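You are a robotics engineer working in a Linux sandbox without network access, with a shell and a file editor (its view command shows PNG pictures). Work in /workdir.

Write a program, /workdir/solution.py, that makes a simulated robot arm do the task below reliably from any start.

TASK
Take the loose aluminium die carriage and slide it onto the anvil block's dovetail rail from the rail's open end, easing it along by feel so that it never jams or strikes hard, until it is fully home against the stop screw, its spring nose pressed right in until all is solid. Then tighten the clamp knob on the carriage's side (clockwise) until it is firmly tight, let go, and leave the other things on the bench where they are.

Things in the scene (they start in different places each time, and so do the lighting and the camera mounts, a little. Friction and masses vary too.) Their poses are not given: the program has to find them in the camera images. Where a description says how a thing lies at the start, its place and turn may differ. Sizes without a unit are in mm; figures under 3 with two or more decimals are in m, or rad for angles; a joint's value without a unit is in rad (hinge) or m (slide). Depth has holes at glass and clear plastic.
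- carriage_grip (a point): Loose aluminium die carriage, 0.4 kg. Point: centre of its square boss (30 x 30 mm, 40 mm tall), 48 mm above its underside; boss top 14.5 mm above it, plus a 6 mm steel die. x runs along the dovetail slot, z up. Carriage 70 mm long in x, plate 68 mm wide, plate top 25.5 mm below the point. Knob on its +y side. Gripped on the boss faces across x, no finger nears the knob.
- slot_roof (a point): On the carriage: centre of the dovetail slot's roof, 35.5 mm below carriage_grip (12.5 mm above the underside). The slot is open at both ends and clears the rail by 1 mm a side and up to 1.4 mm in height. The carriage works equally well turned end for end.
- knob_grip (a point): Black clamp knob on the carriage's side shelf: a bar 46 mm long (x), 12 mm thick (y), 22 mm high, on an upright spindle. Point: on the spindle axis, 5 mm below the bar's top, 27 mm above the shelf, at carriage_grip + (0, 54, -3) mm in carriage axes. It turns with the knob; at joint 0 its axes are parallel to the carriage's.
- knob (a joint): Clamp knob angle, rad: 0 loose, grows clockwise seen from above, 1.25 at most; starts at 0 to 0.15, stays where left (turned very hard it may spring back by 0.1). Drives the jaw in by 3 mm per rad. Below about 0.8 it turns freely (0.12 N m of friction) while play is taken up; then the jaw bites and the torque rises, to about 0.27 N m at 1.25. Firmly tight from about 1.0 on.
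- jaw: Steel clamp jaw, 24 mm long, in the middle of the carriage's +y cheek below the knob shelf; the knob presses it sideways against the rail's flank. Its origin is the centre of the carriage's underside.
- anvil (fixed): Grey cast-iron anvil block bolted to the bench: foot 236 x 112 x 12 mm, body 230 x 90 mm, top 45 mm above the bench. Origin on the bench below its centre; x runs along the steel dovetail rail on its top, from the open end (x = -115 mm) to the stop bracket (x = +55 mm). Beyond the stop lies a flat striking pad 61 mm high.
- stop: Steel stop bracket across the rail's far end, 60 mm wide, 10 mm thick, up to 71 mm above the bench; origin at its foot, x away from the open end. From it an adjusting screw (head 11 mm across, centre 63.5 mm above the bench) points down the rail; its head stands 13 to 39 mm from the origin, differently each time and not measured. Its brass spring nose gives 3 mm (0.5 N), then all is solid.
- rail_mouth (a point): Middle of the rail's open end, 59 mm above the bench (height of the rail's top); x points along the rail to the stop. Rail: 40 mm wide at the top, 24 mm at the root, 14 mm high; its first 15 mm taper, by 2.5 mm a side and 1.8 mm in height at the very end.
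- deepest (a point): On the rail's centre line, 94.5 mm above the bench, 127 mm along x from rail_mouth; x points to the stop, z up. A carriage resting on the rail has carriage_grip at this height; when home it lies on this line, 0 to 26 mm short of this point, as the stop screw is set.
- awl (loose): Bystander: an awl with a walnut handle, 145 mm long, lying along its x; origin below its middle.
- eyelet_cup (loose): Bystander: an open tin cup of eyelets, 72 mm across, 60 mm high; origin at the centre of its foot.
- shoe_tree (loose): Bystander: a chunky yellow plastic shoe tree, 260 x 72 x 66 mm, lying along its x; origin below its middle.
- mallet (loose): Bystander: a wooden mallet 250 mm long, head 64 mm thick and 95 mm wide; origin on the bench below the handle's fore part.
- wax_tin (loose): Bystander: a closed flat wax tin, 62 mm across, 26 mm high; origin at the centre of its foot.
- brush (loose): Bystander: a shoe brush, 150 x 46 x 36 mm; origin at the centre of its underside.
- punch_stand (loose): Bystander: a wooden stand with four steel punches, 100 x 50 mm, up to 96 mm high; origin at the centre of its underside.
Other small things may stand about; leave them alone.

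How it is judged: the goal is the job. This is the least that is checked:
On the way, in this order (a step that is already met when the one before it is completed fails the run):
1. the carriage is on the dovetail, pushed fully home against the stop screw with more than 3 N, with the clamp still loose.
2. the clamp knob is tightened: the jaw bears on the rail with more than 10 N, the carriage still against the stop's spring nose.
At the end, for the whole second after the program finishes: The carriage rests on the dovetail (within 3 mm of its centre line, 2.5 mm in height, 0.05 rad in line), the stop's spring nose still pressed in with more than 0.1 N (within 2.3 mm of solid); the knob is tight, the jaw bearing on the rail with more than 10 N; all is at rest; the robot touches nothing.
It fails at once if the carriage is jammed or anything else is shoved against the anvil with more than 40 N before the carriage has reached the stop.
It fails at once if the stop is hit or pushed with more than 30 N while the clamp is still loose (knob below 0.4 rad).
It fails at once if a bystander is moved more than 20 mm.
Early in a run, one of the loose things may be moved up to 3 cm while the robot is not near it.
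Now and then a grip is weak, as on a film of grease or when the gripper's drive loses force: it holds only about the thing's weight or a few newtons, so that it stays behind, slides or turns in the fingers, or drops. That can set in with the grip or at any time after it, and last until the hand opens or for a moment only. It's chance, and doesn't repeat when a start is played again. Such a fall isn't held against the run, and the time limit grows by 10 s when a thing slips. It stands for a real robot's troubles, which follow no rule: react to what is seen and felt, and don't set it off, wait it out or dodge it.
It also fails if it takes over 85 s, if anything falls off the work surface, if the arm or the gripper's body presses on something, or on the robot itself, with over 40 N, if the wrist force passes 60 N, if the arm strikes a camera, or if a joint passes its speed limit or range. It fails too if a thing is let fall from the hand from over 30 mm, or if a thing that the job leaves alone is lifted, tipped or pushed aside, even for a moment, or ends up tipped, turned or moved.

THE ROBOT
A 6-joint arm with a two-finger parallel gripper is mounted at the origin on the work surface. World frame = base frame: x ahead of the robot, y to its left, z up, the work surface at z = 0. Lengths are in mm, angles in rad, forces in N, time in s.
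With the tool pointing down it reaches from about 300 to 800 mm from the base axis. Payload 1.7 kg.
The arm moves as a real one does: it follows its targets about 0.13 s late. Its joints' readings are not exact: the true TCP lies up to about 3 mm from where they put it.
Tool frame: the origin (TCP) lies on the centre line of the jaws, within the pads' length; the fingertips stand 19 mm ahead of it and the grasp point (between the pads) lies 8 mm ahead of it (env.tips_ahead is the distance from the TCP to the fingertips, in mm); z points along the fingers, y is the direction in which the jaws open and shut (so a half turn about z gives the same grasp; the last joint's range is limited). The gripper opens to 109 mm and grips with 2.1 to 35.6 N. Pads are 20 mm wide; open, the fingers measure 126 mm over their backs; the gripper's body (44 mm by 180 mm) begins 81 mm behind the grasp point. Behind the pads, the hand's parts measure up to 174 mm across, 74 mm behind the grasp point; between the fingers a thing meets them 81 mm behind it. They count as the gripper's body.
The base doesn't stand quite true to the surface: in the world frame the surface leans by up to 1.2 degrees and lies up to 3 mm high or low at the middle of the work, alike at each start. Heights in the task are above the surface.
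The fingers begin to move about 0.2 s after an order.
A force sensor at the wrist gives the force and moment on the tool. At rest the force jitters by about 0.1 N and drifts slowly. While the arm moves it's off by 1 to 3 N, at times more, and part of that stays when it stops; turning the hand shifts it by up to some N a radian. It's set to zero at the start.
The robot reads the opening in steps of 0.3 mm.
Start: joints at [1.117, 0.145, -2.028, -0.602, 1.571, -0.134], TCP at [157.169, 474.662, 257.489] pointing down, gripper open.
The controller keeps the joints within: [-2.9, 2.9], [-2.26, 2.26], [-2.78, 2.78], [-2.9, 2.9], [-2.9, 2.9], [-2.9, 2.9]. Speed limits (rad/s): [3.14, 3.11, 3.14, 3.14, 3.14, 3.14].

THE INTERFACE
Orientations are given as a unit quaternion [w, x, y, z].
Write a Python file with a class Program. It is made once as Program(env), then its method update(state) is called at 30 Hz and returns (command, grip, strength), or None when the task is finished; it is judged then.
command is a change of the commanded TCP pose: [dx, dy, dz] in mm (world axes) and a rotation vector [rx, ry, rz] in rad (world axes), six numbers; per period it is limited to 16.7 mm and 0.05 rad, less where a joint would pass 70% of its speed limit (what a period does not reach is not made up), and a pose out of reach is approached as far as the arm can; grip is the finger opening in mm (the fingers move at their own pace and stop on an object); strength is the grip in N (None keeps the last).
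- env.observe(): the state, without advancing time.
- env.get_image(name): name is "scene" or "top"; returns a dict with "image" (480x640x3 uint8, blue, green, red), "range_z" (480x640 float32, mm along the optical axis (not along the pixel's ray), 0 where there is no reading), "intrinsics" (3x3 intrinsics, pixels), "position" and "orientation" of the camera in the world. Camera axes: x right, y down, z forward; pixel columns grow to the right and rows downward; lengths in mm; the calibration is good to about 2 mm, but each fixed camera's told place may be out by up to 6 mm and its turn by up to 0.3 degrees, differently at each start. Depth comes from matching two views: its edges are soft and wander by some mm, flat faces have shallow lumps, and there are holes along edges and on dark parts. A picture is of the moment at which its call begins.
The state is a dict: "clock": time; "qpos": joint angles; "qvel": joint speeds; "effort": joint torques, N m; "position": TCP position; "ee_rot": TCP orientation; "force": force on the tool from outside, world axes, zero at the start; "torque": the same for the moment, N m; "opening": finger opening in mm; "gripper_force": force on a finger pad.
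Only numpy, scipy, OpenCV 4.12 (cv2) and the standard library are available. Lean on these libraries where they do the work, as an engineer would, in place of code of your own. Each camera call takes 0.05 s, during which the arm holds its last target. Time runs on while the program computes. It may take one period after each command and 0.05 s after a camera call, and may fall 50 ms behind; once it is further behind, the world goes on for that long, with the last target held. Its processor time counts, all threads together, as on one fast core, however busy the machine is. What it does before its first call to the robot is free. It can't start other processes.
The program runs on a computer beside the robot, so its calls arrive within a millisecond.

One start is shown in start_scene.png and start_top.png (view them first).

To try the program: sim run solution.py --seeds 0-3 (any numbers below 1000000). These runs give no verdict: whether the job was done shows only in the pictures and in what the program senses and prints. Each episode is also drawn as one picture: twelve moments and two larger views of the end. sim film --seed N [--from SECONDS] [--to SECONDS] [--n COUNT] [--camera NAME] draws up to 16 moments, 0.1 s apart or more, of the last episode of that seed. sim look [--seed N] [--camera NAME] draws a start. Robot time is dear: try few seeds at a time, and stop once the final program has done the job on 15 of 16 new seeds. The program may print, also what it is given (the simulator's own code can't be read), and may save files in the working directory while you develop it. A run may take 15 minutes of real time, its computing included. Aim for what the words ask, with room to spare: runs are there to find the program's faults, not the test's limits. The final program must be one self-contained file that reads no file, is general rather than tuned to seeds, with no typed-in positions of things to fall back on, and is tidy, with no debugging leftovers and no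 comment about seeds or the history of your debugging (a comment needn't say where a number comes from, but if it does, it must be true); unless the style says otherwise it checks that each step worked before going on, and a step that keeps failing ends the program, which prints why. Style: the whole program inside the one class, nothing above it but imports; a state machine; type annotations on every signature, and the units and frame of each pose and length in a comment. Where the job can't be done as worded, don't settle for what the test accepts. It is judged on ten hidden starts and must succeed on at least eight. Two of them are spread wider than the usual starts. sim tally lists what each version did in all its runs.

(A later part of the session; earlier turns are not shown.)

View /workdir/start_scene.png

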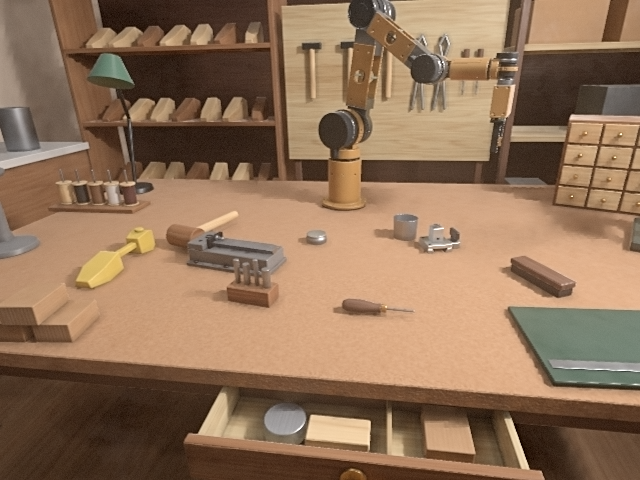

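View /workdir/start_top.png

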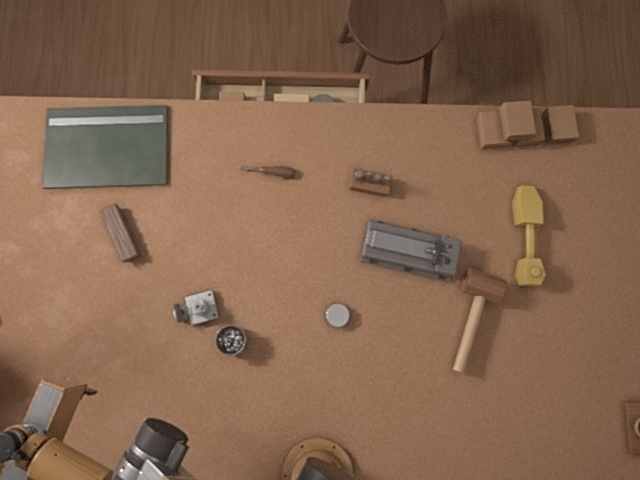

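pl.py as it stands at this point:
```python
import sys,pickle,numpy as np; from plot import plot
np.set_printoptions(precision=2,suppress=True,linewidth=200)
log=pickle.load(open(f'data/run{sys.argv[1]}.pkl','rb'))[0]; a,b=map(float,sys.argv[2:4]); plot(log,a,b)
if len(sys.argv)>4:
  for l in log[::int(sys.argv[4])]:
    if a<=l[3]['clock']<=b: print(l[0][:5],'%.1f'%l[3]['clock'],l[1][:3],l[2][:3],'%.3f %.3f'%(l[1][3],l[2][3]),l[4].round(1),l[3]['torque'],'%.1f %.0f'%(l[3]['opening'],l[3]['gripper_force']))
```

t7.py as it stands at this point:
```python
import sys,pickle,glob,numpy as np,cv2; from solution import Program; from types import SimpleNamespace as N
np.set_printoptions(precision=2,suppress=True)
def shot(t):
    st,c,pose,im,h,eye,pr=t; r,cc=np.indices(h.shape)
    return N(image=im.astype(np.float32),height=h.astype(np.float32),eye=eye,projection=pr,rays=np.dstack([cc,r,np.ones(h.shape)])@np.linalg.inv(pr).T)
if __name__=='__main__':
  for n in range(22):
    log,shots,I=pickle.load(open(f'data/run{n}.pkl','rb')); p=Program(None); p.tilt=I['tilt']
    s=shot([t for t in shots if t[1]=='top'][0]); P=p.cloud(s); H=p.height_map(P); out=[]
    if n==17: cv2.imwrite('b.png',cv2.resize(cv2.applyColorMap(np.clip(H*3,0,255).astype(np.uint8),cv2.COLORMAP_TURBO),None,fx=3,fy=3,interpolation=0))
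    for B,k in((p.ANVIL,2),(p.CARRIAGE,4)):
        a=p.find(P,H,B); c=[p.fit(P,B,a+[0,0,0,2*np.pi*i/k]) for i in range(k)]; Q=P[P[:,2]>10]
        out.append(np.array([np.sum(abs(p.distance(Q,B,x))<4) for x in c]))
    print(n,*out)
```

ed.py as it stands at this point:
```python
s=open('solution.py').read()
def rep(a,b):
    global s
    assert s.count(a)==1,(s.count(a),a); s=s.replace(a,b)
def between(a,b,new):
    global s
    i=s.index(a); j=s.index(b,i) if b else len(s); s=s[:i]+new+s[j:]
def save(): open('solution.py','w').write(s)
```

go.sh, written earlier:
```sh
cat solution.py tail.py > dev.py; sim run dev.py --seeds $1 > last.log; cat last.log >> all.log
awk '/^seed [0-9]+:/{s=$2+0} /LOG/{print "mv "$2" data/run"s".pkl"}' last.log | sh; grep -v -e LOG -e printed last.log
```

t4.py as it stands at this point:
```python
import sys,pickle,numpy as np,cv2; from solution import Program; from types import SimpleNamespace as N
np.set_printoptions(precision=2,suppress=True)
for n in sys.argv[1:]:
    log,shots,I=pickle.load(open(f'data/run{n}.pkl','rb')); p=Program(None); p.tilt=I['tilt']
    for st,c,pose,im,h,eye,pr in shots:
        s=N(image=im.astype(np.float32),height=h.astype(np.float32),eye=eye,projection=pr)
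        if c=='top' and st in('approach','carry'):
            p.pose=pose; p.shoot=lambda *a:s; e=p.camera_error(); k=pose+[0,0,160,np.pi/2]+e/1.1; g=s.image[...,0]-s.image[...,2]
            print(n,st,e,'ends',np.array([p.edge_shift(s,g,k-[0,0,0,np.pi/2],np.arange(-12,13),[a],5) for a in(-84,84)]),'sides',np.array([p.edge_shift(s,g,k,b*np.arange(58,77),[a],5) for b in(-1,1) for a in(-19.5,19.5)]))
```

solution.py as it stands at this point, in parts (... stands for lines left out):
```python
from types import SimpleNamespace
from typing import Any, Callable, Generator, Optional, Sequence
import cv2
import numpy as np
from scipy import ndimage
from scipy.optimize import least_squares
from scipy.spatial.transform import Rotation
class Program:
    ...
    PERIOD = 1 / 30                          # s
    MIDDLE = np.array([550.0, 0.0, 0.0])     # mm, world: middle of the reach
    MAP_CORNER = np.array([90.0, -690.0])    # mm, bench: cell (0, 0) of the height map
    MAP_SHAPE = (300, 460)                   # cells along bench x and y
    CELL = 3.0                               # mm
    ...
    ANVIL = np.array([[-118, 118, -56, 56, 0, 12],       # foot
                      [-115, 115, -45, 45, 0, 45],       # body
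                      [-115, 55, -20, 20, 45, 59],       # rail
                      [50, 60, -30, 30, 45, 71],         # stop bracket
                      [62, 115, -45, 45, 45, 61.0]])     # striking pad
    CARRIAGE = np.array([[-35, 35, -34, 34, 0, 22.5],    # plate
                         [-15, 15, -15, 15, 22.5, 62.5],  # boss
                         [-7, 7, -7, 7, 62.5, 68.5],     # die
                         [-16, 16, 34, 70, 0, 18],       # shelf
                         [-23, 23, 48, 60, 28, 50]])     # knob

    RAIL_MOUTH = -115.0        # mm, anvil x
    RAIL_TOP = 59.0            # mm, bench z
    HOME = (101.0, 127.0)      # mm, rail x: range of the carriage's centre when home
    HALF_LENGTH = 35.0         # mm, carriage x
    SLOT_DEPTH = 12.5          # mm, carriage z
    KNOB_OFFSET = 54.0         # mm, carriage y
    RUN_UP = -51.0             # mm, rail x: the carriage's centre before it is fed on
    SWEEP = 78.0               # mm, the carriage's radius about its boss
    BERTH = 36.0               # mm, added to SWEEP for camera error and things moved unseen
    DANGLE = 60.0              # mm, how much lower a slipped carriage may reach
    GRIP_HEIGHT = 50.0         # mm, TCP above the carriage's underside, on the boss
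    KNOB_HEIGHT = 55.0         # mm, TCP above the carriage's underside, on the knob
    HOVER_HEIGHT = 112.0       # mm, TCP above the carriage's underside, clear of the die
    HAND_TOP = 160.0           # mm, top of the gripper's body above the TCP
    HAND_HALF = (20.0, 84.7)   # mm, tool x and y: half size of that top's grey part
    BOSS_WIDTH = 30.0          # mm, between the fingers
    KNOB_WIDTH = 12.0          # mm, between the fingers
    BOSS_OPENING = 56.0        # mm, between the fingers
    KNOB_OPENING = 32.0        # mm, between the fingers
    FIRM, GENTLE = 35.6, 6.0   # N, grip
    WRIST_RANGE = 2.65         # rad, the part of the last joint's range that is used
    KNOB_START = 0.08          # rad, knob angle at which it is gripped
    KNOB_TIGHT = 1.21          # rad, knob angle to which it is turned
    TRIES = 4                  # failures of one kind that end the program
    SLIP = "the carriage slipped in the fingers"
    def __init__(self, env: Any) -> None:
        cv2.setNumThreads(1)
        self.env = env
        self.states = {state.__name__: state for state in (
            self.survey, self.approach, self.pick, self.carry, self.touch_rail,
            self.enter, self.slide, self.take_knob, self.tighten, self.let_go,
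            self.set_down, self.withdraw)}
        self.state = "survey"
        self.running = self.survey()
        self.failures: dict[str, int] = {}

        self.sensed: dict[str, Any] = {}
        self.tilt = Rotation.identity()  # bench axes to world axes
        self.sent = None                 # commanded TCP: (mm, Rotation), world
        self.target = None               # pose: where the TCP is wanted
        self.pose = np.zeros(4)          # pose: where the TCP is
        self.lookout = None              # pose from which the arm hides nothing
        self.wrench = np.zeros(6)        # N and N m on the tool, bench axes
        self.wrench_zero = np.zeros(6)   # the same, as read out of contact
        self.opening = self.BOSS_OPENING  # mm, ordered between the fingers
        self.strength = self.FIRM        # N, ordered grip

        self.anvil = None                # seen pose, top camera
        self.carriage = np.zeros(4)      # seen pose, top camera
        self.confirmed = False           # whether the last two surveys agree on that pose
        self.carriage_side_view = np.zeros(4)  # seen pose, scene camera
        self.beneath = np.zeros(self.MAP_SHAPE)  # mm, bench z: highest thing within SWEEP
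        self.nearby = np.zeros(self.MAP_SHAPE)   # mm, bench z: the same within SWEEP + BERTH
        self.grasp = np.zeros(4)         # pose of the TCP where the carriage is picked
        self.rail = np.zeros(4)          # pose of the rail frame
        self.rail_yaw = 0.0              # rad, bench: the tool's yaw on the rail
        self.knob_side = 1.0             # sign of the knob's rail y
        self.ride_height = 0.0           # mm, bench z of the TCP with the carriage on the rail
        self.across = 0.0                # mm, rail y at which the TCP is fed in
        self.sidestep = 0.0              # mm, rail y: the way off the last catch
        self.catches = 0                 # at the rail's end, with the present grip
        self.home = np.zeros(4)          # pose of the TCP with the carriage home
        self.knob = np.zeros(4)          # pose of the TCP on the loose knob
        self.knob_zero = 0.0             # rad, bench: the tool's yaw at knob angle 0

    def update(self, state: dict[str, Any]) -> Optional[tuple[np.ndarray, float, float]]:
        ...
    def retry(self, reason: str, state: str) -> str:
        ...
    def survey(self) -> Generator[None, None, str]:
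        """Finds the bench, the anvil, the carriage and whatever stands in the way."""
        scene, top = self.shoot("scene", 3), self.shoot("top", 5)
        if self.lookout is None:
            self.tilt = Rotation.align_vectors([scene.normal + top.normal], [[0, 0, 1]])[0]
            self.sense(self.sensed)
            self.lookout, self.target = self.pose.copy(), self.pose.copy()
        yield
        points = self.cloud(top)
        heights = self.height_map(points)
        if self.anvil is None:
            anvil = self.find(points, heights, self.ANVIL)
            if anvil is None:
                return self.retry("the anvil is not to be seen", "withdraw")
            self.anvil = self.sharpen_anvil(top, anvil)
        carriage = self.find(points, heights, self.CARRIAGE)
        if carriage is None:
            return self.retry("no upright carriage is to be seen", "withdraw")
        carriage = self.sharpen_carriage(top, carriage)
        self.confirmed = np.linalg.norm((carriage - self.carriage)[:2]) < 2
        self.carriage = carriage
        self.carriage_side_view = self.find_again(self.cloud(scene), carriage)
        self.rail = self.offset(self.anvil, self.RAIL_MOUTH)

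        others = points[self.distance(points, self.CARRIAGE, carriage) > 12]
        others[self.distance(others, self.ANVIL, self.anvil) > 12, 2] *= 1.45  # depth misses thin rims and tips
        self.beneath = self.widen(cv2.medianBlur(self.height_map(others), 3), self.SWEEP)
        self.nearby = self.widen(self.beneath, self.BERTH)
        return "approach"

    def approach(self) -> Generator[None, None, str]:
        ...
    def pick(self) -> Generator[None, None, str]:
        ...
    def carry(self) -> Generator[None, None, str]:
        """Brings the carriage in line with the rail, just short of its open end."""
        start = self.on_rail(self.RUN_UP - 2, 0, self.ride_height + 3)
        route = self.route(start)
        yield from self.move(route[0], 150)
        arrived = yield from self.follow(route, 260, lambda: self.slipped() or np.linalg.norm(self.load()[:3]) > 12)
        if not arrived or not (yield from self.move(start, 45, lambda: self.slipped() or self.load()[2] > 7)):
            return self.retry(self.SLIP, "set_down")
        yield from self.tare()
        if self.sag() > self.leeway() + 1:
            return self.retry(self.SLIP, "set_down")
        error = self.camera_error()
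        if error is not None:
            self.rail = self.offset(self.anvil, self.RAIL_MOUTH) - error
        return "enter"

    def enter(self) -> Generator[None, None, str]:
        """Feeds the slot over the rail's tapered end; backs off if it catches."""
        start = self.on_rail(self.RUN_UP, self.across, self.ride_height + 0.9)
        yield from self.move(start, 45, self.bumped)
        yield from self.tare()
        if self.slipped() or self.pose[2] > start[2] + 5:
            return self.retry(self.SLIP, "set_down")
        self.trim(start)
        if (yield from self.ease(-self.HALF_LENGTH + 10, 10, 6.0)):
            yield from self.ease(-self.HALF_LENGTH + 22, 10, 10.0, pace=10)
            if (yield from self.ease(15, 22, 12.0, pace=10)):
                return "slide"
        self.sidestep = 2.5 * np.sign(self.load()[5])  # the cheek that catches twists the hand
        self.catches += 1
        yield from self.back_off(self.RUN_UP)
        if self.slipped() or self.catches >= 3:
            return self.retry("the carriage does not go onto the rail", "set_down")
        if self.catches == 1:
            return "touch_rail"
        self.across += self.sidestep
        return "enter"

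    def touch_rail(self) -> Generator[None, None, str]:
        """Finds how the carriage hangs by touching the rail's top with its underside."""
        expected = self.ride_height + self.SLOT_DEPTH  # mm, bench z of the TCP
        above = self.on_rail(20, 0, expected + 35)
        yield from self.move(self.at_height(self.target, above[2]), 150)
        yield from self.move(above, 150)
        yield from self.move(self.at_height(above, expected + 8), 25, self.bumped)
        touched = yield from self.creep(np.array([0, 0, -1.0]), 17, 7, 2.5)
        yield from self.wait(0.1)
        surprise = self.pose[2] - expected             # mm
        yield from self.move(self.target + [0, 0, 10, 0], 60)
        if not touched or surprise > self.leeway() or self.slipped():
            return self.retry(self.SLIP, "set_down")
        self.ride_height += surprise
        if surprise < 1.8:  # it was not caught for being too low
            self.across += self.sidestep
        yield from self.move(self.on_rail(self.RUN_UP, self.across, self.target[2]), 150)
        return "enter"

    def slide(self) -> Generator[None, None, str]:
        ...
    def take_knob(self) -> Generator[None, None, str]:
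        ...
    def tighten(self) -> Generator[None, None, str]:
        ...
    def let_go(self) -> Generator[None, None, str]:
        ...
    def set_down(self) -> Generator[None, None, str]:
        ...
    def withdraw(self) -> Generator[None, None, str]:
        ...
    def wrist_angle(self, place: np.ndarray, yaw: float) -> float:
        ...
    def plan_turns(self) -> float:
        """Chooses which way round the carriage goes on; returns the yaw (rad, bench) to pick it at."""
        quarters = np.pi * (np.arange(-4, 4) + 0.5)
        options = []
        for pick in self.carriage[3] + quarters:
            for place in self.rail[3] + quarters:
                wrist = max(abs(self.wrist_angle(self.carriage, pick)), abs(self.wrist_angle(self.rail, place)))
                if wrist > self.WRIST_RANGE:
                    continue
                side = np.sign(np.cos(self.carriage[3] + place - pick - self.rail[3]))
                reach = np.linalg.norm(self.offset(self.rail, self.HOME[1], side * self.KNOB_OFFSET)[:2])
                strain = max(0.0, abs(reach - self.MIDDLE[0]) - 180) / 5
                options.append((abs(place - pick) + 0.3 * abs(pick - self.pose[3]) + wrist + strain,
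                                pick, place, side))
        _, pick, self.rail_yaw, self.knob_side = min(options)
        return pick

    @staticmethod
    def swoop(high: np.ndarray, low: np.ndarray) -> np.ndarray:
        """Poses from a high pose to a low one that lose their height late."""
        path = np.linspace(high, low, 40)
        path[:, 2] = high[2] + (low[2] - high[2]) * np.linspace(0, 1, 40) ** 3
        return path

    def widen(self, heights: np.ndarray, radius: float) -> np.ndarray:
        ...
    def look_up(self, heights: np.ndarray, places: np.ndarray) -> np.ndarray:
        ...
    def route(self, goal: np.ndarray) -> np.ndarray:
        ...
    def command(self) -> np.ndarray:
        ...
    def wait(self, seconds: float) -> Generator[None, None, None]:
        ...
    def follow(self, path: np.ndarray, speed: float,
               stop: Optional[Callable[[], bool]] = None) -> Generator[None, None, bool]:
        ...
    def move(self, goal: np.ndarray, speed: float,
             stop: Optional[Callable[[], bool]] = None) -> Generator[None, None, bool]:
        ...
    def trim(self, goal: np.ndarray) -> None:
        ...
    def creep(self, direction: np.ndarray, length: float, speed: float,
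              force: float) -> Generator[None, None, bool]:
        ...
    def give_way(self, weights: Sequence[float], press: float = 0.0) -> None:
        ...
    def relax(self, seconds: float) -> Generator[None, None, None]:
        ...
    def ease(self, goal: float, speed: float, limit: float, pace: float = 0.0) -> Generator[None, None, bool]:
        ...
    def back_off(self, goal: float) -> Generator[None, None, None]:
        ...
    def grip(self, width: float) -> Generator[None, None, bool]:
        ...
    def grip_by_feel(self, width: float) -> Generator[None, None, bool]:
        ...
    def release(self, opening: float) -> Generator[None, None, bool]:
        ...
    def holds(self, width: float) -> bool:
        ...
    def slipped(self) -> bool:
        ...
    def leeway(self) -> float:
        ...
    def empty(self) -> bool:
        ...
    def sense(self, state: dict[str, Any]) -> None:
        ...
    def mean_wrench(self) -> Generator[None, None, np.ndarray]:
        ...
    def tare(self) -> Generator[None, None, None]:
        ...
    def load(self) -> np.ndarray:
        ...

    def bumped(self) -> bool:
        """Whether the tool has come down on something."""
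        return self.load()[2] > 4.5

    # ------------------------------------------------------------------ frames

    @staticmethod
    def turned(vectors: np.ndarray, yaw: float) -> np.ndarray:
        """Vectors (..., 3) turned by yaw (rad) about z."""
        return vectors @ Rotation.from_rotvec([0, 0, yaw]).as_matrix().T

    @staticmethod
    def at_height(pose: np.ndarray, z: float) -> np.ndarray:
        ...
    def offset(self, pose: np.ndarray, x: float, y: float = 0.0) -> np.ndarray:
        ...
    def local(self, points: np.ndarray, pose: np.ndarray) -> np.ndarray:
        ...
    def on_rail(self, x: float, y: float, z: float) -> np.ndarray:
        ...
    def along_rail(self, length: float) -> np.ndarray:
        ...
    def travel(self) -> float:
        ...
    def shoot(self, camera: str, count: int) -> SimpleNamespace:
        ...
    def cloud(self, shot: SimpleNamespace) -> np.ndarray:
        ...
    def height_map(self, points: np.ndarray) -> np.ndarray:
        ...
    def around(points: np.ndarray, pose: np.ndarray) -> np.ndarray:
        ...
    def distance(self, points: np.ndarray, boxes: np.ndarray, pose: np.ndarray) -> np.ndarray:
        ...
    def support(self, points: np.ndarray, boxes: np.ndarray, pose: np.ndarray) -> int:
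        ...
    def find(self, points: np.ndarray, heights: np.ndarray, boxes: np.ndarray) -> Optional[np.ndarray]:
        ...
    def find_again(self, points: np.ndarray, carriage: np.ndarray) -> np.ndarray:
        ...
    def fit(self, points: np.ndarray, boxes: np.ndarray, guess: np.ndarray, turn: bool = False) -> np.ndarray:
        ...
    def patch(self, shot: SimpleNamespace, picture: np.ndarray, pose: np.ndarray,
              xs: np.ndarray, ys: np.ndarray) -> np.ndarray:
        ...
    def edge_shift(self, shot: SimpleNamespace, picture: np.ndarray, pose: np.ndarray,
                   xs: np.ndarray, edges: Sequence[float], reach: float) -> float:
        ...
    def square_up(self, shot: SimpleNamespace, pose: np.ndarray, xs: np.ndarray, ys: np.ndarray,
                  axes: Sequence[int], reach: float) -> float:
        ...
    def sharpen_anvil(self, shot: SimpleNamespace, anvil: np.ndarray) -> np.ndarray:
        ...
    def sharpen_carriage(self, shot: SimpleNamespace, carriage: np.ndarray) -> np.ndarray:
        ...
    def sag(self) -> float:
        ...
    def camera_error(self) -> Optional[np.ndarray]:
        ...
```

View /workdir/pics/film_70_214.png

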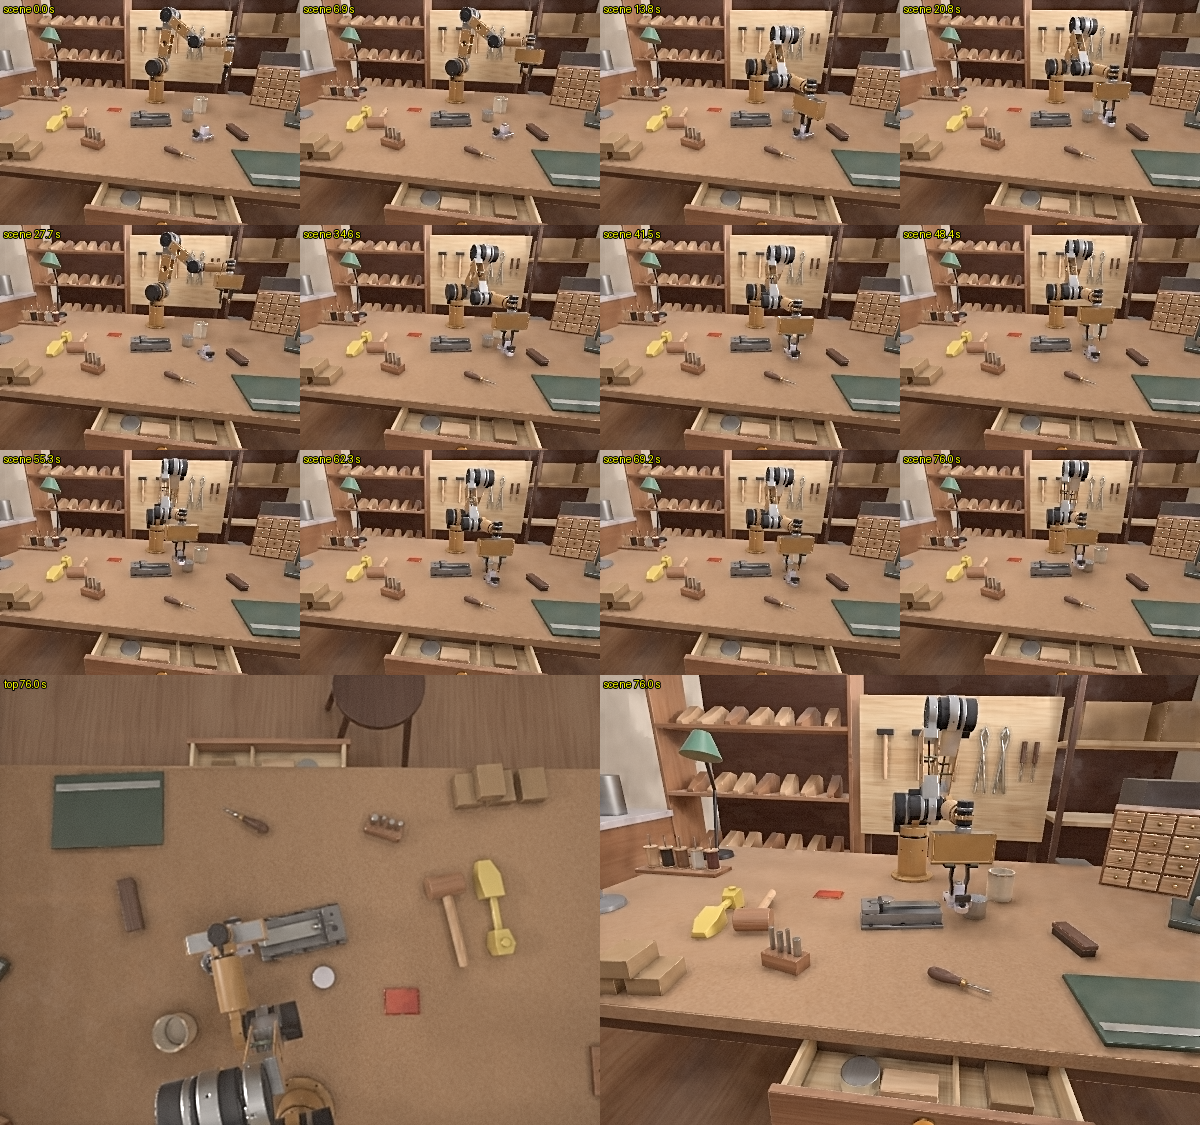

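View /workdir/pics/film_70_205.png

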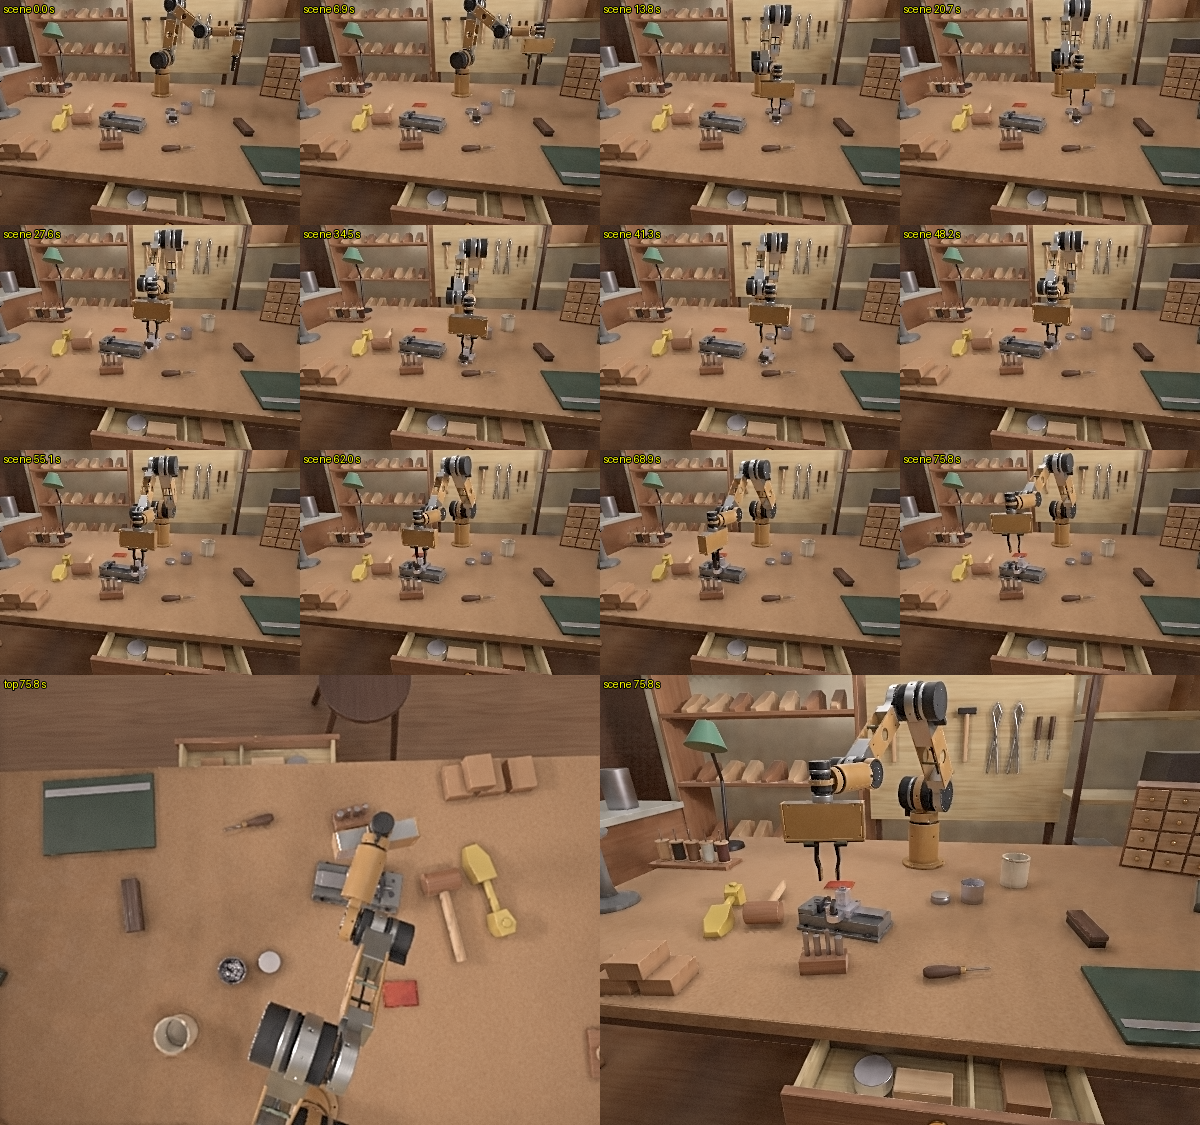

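```bash
cd /workdir; cp solution.py v13.py; cat solution.py tail.py | sed 's/TRIES = 4/TRIES = 2/' > dev.py; sim run dev.py --seeds 214 > last.log; mv $(awk '/LOG/{print $2}' last.log) data/run214.pkl; grep -e 'carry >' -e sag -e Try -e camerr last.log; python3 pl.py 214 16.3 18 4
cat > t9.py <<'E'
from t7 import *
for n in [214,105]+list(range(32)):
    log,shots,I=pickle.load(open(f'data/run{n}.pkl','rb')); p=Program(None); p.tilt=I['tilt']
    s=shot([t for t in shots if t[:2]==('survey','top')][-1]); rail=p.offset(I['anvil'],-115); P=p.cloud(s)
    P=P[(p.distance(P,p.CARRIAGE,I['carriage'])>12)&(p.distance(P,p.ANVIL,I['anvil'])>12)&(P[:,2]>32)]; L=p.local(P,rail); d=np.hypot(L[:,0]+53,L[:,1]); k=np.argsort(d)[5]
    if d[k]<125: print(n,L[k],'side',I['side'])
    if n==214:
        g=np.arange(-150,150,.4); v=np.clip(p.patch(s,s.image,p.at_height(rail,59),g,g),0,255).astype(np.uint8); f=lambda a:int((a+150)/.4)
        cv2.rectangle(v,(f(-34),f(-88)),(f(34),f(-18)),(0,255,0))
        for q in L[(abs(L[:,:2])<149).all(1)]: v[f(q[0]),f(q[1])]=(0,0,255)
        cv2.imwrite('a.png',v)
E
python3 t9.py
```

View /workdir/a.png

```text
    Trying again at 4.6 s: the carriage has been moved.
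      camerr [-6.88 -1.51  0.    0.  ]
    Trying again at 17.7 s: the carriage slipped in the fingers.
    17.7 carry > set_down at [-53.28   0.79 108.45   0.24] F [ 1.69 -3.42 13.56] max [ 1.69  3.42 13.56] open 29.8
      camerr [-6.6  -0.83  0.    0.  ]
    37.2 carry > failed at [-52.88   1.08 108.92   0.24] F [ 1.08 -1.03 11.43] max [ 1.43  1.34 11.43] open 29.8
carry 16.4 [-75.55  60.66 128.22] [-89.57  90.7  127.5 ] -0.160 -0.363 [ 0.1 -0.7  0.1] [-0.03 -0.03  0.01] 29.8 35
carry 16.5 [-66.21  37.32 128.22] [-77.46  65.51 129.06] -0.003 -0.191 [-1.2 -0.6 -0.4] [-0.05 -0.04 -0.  ] 29.8 35
carry 16.7 [-59.2   17.95 128.22] [-67.63  41.68 128.81] 0.126 -0.032 [-0.1 -1.7 -0.8] [-0.08 -0.05  0.01] 29.8 35
carry 16.8 [-54.65   4.82 128.22] [-60.18  21.64 128.78] 0.212 0.099 [-0.  -1.9 -0.2] [-0.11 -0.05  0.02] 29.8 35
carry 16.9 [-53.    -0.   128.22] [-55.18   7.46 128.83] 0.244 0.191 [-0.5 -1.8 -0.2] [-0.14 -0.07  0.01] 29.8 35
carry 17.1 [-53.    -0.   126.75] [-53.12   1.24 128.99] 0.244 0.232 [-0.9 -1.4  0. ] [-0.14 -0.06  0.01] 29.8 36
carry 17.2 [-53.    -0.   122.95] [-53.08   1.44 129.91] 0.244 0.242 [-1.  -1.1  0.4] [-0.07 -0.04  0.01] 29.8 36
carry 17.3 [-53.    -0.   117.69] [-53.18   1.52 126.88] 0.244 0.243 [-0.9 -1.3  0.4] [-0.07 -0.06  0.01] 29.8 36
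carry 17.5 [-53.    -0.   111.89] [-53.25   0.6  120.02] 0.244 0.244 [-1.1 -0.9 -0.3] [-0.08 -0.05  0.02] 29.8 36
carry 17.6 [-53.    -0.   106.41] [-53.29   0.28 113.53] 0.244 0.244 [-0.5 -1.  -0.3] [-0.08 -0.06  0.01] 29.8 36
set_d 17.7 [-53.28   0.79 108.45] [-53.28   0.79 108.45] 0.244 0.244 [ 1.7 -3.4 13.6] [-0.86 -0.14  0.06] 29.8 36
set_d 17.9 [-53.28   0.79 108.45] [-53.45   1.98 107.84] 0.244 0.244 [-0.4 -0.8  8.6] [-0.17  0.16 -0.01] 29.8 36
214 [-87.78 -26.15  34.66] side 1.0
3 [-132.27  -56.81   35.91] side -1.0
8 [-118.83 -102.89   34.81] side 1.0
20 [-62.39 -98.33  32.22] side -1.0
30 [ -86.6  -103.87   35.94] side -1.0
```

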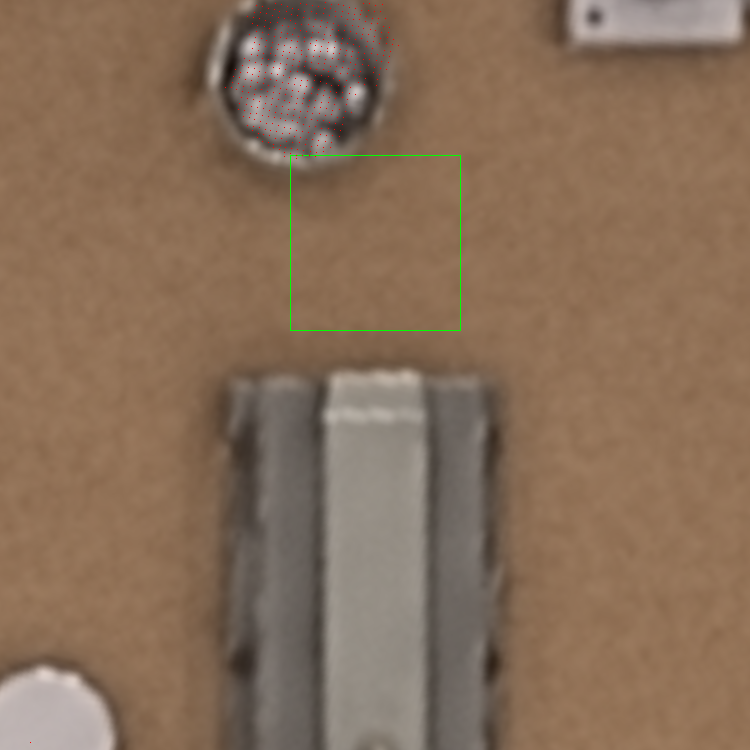

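```bash
cd /workdir; cat > e8.py <<'E'
from ed import *
rep('''    RUN_UP = -51.0             # mm, rail x: the carriage's centre before it is fed on
''','''    RUN_UP = (-51.0, -40.0)    # mm, rail x: range of the carriage's centre before it is fed on
''')
rep('''        self.grasp = np.zeros(4) ''','''        self.tall = np.zeros((0, 3))     # mm, rail: points of things the carriage could meet at rail height
        self.run_up = self.RUN_UP[0]     # mm, rail x
        self.grasp = np.zeros(4) ''')
rep('''        others[self.distance(others, self.ANVIL, self.anvil) > 12, 2] *= 1.45  # depth misses thin rims and tips
''','''        loose = self.distance(others, self.ANVIL, self.anvil) > 12
        others[loose, 2] *= 1.45  # depth misses thin rims and tips
        self.tall = self.local(others[loose & (others[:, 2] > self.RAIL_TOP - self.SLOT_DEPTH)], self.rail)
''')
between("        start = self.on_rail(self.RUN_UP - 2",'        return "enter"','''        self.run_up = self.plan_run_up()
        height = self.ride_height + 3  # mm, bench z
        route = self.route(self.on_rail(self.run_up, 0, height))
        yield from self.move(route[0], 150)
        if not (yield from self.follow(route, 260, lambda: self.slipped() or np.linalg.norm(self.load()[:3]) > 12)):
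            return self.retry(self.SLIP, "set_down")
        yield from self.tare()
        error = self.camera_error()
        if error is not None:
            self.rail = self.offset(self.anvil, self.RAIL_MOUTH) - error
        yield from self.move(self.on_rail(self.run_up, 0, self.target[2]), 60)
        lowered = yield from self.move(self.at_height(self.target, height), 45, self.bumped)
        yield from self.wait(0.25)
        if self.slipped() or self.sag() > self.leeway() + 1:
            return self.retry(self.SLIP, "set_down")
        if not lowered:
            return self.retry("something is in the way before the rail's end", "set_down")
''')
import ed; ed.s=ed.s.replace('self.on_rail(self.RUN_UP,','self.on_rail(self.run_up,').replace('back_off(self.RUN_UP)','back_off(self.run_up)')
rep('''                options.append((abs(place - pick) + 0.3 * abs(pick - self.pose[3]) + wrist + strain,
                                pick, place, side))
''','''                x, y, _ = self.tall.T
                crowding = np.count_nonzero((x > -85) & (x < 155) & (np.abs(side * y - 58) < 20)) / 4
                options.append((abs(place - pick) + 0.3 * abs(pick - self.pose[3]) + wrist + strain + crowding,
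                                pick, place, side))
''')
rep('''    @staticmethod
    def swoop(''','''    def plan_run_up(self) -> float:
        """Where (mm, rail x) to lower the carriage: midway between the rail and any tall thing behind."""
        x, y, _ = self.tall.T
        behind = np.sort(x[(x < -2 * self.HALF_LENGTH) & (np.abs(y) < 40)])[:-2]  # less two stray points
        return np.clip((behind.max(initial=-np.inf) + 3) / 2, *self.RUN_UP)

    @staticmethod
    def swoop(''')
save()
E
python3 e8.py; grep -n RUN_UP solution.py; cat > t10.py <<'E'
from t7 import *
for n in [214,105]+list(range(32)):
    log,shots,I=pickle.load(open(f'data/run{n}.pkl','rb')); p=Program(None); p.tilt=I['tilt']; p.lookout=1
    d={t[1]:t for t in shots if t[0]=='survey'}; p.shoot=lambda c,k:shot(d[c]); list(p.survey()); x,y,_=p.tall.T
    print(n,round(p.plan_run_up(),1),[int(np.count_nonzero((x>-85)&(x<155)&(abs(s*y-58)<20))) for s in(-1,1)],end=' | ')
E
python3 t10.py
```

```text
55:    RUN_UP = (-51.0, -40.0)    # mm, rail x: range of the carriage's centre before it is fed on
104:        self.run_up = self.RUN_UP[0]     # mm, rail x
421:        return np.clip((behind.max(initial=-np.inf) + 3) / 2, *self.RUN_UP)
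214 -42.4 [0, 0] | 105 -51.0 [0, 0] | 0 -51.0 [0, 0] | 1 -51.0 [0, 0] | 2 -51.0 [0, 0] | 3 -51.0 [0, 0] | 4 -51.0 [0, 0] | 5 -51.0 [0, 0] | 6 -51.0 [0, 0] | 7 -51.0 [0, 0] | 8 -51.0 [0, 0] | 9 -51.0 [0, 0] | 10 -51.0 [0, 0] | 11 -51.0 [0, 0] | 12 -51.0 [0, 0] | 13 -51.0 [0, 0] | 14 -51.0 [0, 0] | 15 -51.0 [0, 0] | 16 -51.0 [0, 0] | 17 -51.0 [0, 0] | 18 -51.0 [0, 0] | 19 -51.0 [0, 0] | 20 -51.0 [0, 0] | 21 -51.0 [0, 0] | 22 -51.0 [0, 0] | 23 -51.0 [0, 0] | 24 -51.0 [0, 0] | 25 -51.0 [0, 0] | 26 -51.0 [0, 0] | 27 -51.0 [0, 0] | 28 -51.0 [0, 0] | 29 -51.0 [0, 0] | 30 -51.0 [0, 0] | 31 -51.0 [0, 0] |
```

```bash
cd /workdir; sh go.sh 214 | grep -e seed -e peaks -e 'carry >' -e 'enter >' -e sag -e Try -e Knob -e Carriage
```

```text
seed 214: ran (44.77 s, 1.48 s of it while the program computed)
  peaks (forces smoothed over 0.04 s; joint_speed as a share of its limit): {'wrist_N': 15.38, 'joint_speed': 0.46}
    Trying again at 4.4 s: the carriage has been moved.
      sag 0.7
    18.6 carry > enter at [-42.87   0.34 100.85   0.24] F [ 0.01 -0.21  0.19] max [1.69 2.08 1.48] open 29.8
    24.4 enter > slide at [12.96  1.27 96.15  0.24] F [-0.8  -3.1  -2.02] max [2.79 6.4  9.74] open 29.8
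    Carriage home, 113 mm along the rail, with 12 N.
    Knob tightened to 1.20 rad with 0.25 N m.
seed 214 drawn, picture: /workdir/pics/film_72_214.png
```

```bash
cd /workdir; sim run solution.py --seeds 300-315 > final2.log; grep -v -e printed -e drawn final2.log | sed 's/peaks (.*limit)://'; sim tally | tail -4
python3 - <<'E'
import cv2,glob,numpy as np
f=sorted(glob.glob('/workdir/pics/film_*_3[01][0-9].png')); ims=[cv2.imread(x)[760:1020,720:1120] for x in f]
cv2.imwrite('/workdir/a.png',np.vstack([np.hstack(ims[i:i+4]) for i in range(0,16,4)]))
E
```

View /workdir/a.png

```text
seed 300: ran (46.18 s, 1.47 s of it while the program computed)
   {'wrist_N': 15.77, 'joint_speed': 0.41}
    Trying again at 3.5 s: the carriage has been moved.
    Carriage home, 125 mm along the rail, with 11 N.
    Knob tightened to 1.20 rad with 0.25 N m.
seed 301: ran (55.36 s, 1.64 s of it while the program computed)
   {'wrist_N': 14.67, 'joint_speed': 0.4}
    Trying again at 3.9 s: the carriage has been moved.
    Carriage home, 112 mm along the rail, with 11 N.
    Knob tightened to 1.21 rad with 0.25 N m.
seed 302: ran (45.98 s, 1.53 s of it while the program computed)
   {'wrist_N': 15.71, 'joint_speed': 0.41}
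    Trying again at 4.4 s: the carriage has been moved.
    Carriage home, 105 mm along the rail, with 11 N.
    Knob tightened to 1.20 rad with 0.26 N m.
seed 303: ran (39.19 s, 1.12 s of it while the program computed)
   {'wrist_N': 13.05, 'joint_speed': 0.43}
    Carriage home, 100 mm along the rail, with 11 N.
    Knob tightened to 1.21 rad with 0.27 N m.
seed 304: ran (41.11 s, 0.91 s of it while the program computed)
   {'wrist_N': 14.08, 'joint_speed': 0.43}
    Carriage home, 115 mm along the rail, with 11 N.
    Knob tightened to 1.21 rad with 0.26 N m.
seed 305: ran (43.93 s, 1.75 s of it while the program computed)
   {'wrist_N': 15.03, 'joint_speed': 0.42}
    Trying again at 3.6 s: the carriage has been moved.
    Carriage home, 102 mm along the rail, with 11 N.
    Knob tightened to 1.21 rad with 0.25 N m.
seed 306: ran (44.1 s, 1.52 s of it while the program computed)
   {'wrist_N': 13.3, 'joint_speed': 0.41}
    Trying again at 4.3 s: the carriage has been moved.
    Carriage home, 101 mm along the rail, with 11 N.
    Knob tightened to 1.21 rad with 0.26 N m.
seed 307: ran (38.83 s, 0.86 s of it while the program computed)
   {'wrist_N': 17.97, 'joint_speed': 0.4}
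    Carriage home, 108 mm along the rail, with 12 N.
    Knob tightened to 1.20 rad with 0.27 N m.
seed 308: ran (39.63 s, 1.07 s of it while the program computed)
   {'wrist_N': 15.05, 'joint_speed': 0.41}
    Carriage home, 121 mm along the rail, with 10 N.
    Knob tightened to 1.20 rad with 0.25 N m.
seed 309: ran (59.93 s, 1.49 s of it while the program computed)
   {'wrist_N': 18.27, 'joint_speed': 0.41}
    Trying again at 8.2 s: the carriage stayed on the bench.
    Trying again at 18.5 s: the fingers have no firm hold of the boss.
    Carriage home, 101 mm along the rail, with 11 N.
    Knob tightened to 1.20 rad with 0.25 N m.
seed 310: ran (39.85 s, 1.05 s of it while the program computed)
   {'wrist_N': 15.46, 'joint_speed': 0.43}
    Carriage home, 117 mm along the rail, with 11 N.
    Knob tightened to 1.20 rad with 0.21 N m.
seed 311: ran (37.9 s, 0.9 s of it while the program computed)
   {'wrist_N': 12.06, 'joint_speed': 0.42}
    Carriage home, 107 mm along the rail, with 11 N.
    Knob tightened to 1.21 rad with 0.27 N m.
seed 312: ran (47.15 s, 2.57 s of it while the program computed)
   {'wrist_N': 15.51, 'joint_speed': 0.41}
    Trying again at 4.5 s: the carriage has been moved.
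    Carriage home, 108 mm along the rail, with 11 N.
    Knob tightened to 1.21 rad with 0.27 N m.
seed 313: ran (46.13 s, 1.57 s of it while the program computed)
   {'wrist_N': 13.37, 'joint_speed': 0.47}
    Trying again at 4.4 s: the carriage has been moved.
    Carriage home, 116 mm along the rail, with 11 N.
    Knob tightened to 1.20 rad with 0.24 N m.
seed 314: ran (43.93 s, 2.12 s of it while the program computed)
   {'wrist_N': 14.92, 'joint_speed': 0.43}
    Trying again at 4.3 s: the carriage has been moved.
    Carriage home, 103 mm along the rail, with 11 N.
    Knob tightened to 1.21 rad with 0.26 N m.
seed 315: ran (39.31 s, 0.81 s of it while the program computed)
   {'wrist_N': 12.26, 'joint_speed': 0.41}
    Carriage home, 120 mm along the rail, with 11 N.
    Knob tightened to 1.20 rad with 0.26 N m.
16 run
version 13, solution.py: 17 runs, on seeds 105,200-215; peak wrist force 20 N, highest fall 0 mm, largest shift of a thing to be left alone 0 mm
version 14, dev.py: 1 runs, on seeds 214; peak wrist force 10 N, highest fall 0 mm, largest shift of a thing to be left alone 0 mm
version 15, dev.py: 1 runs, on seeds 214; peak wrist force 15 N, highest fall 0 mm, largest shift of a thing to be left alone 0 mm
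version 16, solution.py as it stands: 16 runs, on seeds 300-315; peak wrist force 18 N, highest fall 0 mm, largest shift of a thing to be left alone 0 mm
```

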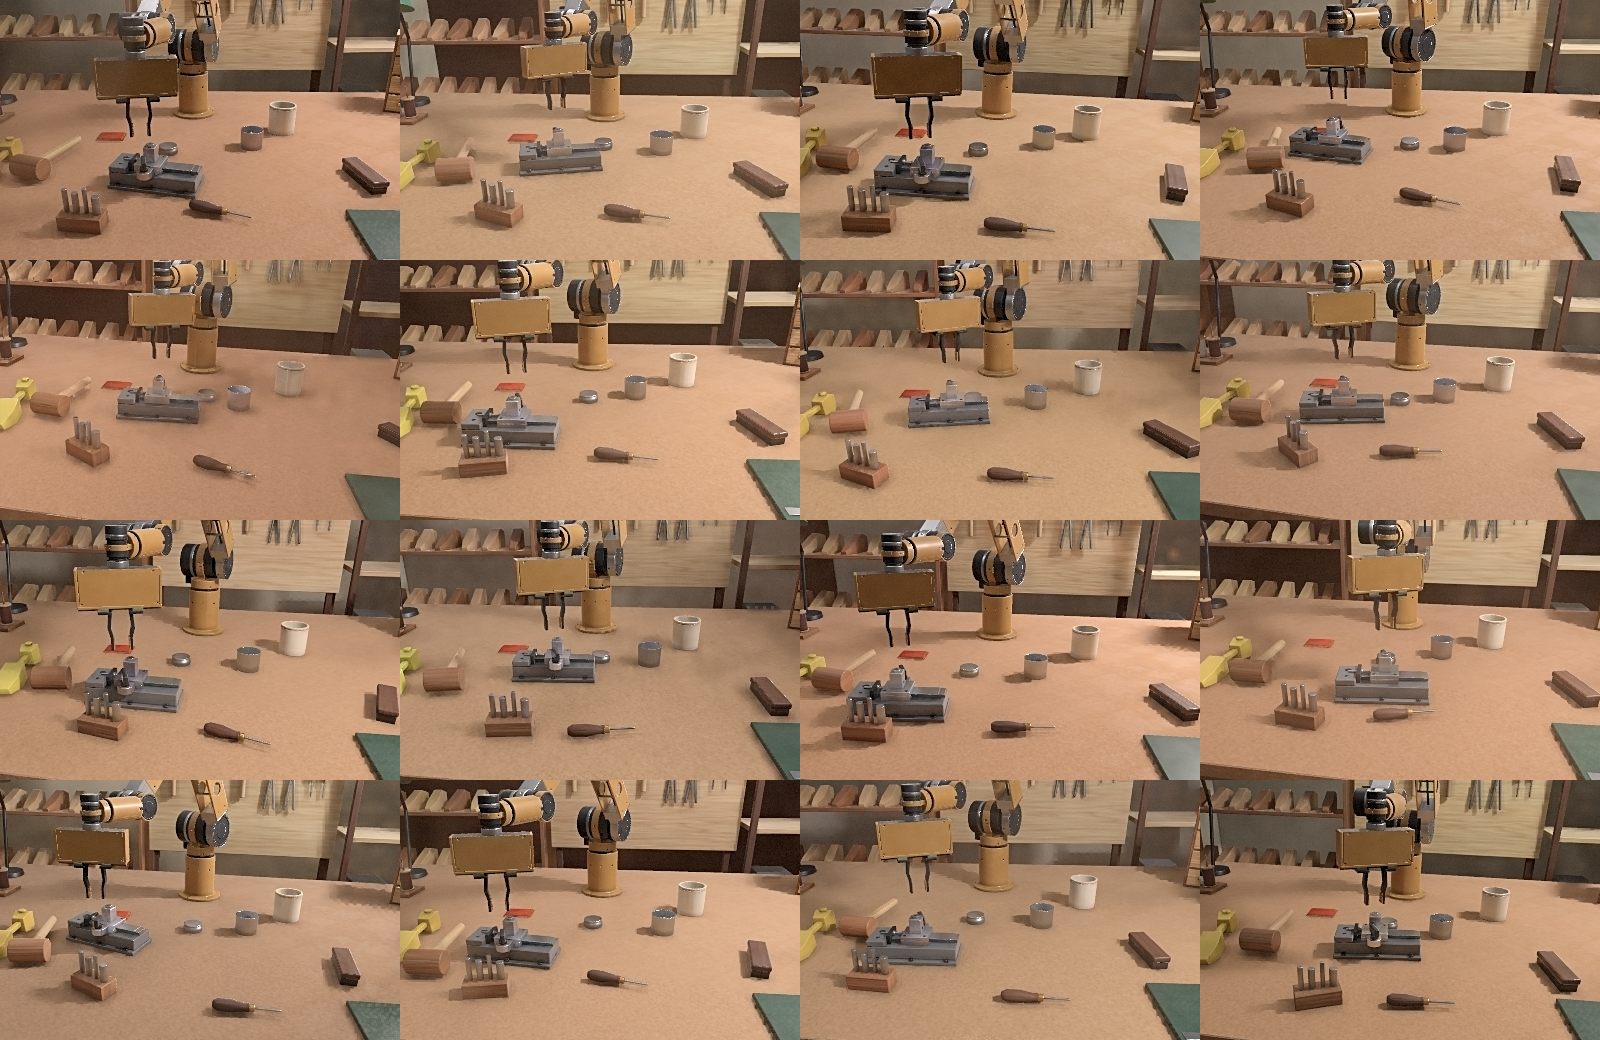

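```bash
cd /workdir; grep -n -i -e seed -e debug -e pickle -e 'open(' -e quality -e 'self.weight' solution.py; python3 - <<'E'
import ast,re
s=open('solution.py').read(); t=ast.parse(s); print({type(n).__name__ for n in t.body},len(s.splitlines()))
for f in ast.walk(t):
    if isinstance(f,ast.FunctionDef):
        if f.returns is None or any(a.annotation is None and a.arg!='self' for a in f.args.args): print('unannotated',f.name)
        if 'self.'+f.name not in s: print('not called',f.name)
print([c for c in re.findall(r'^    ([A-Z_]+) =',s,re.M) if 'self.'+c not in s])
E
```

```text
{'Import', 'ImportFrom', 'ClassDef'} 838
not called __init__
not called update
[]
```

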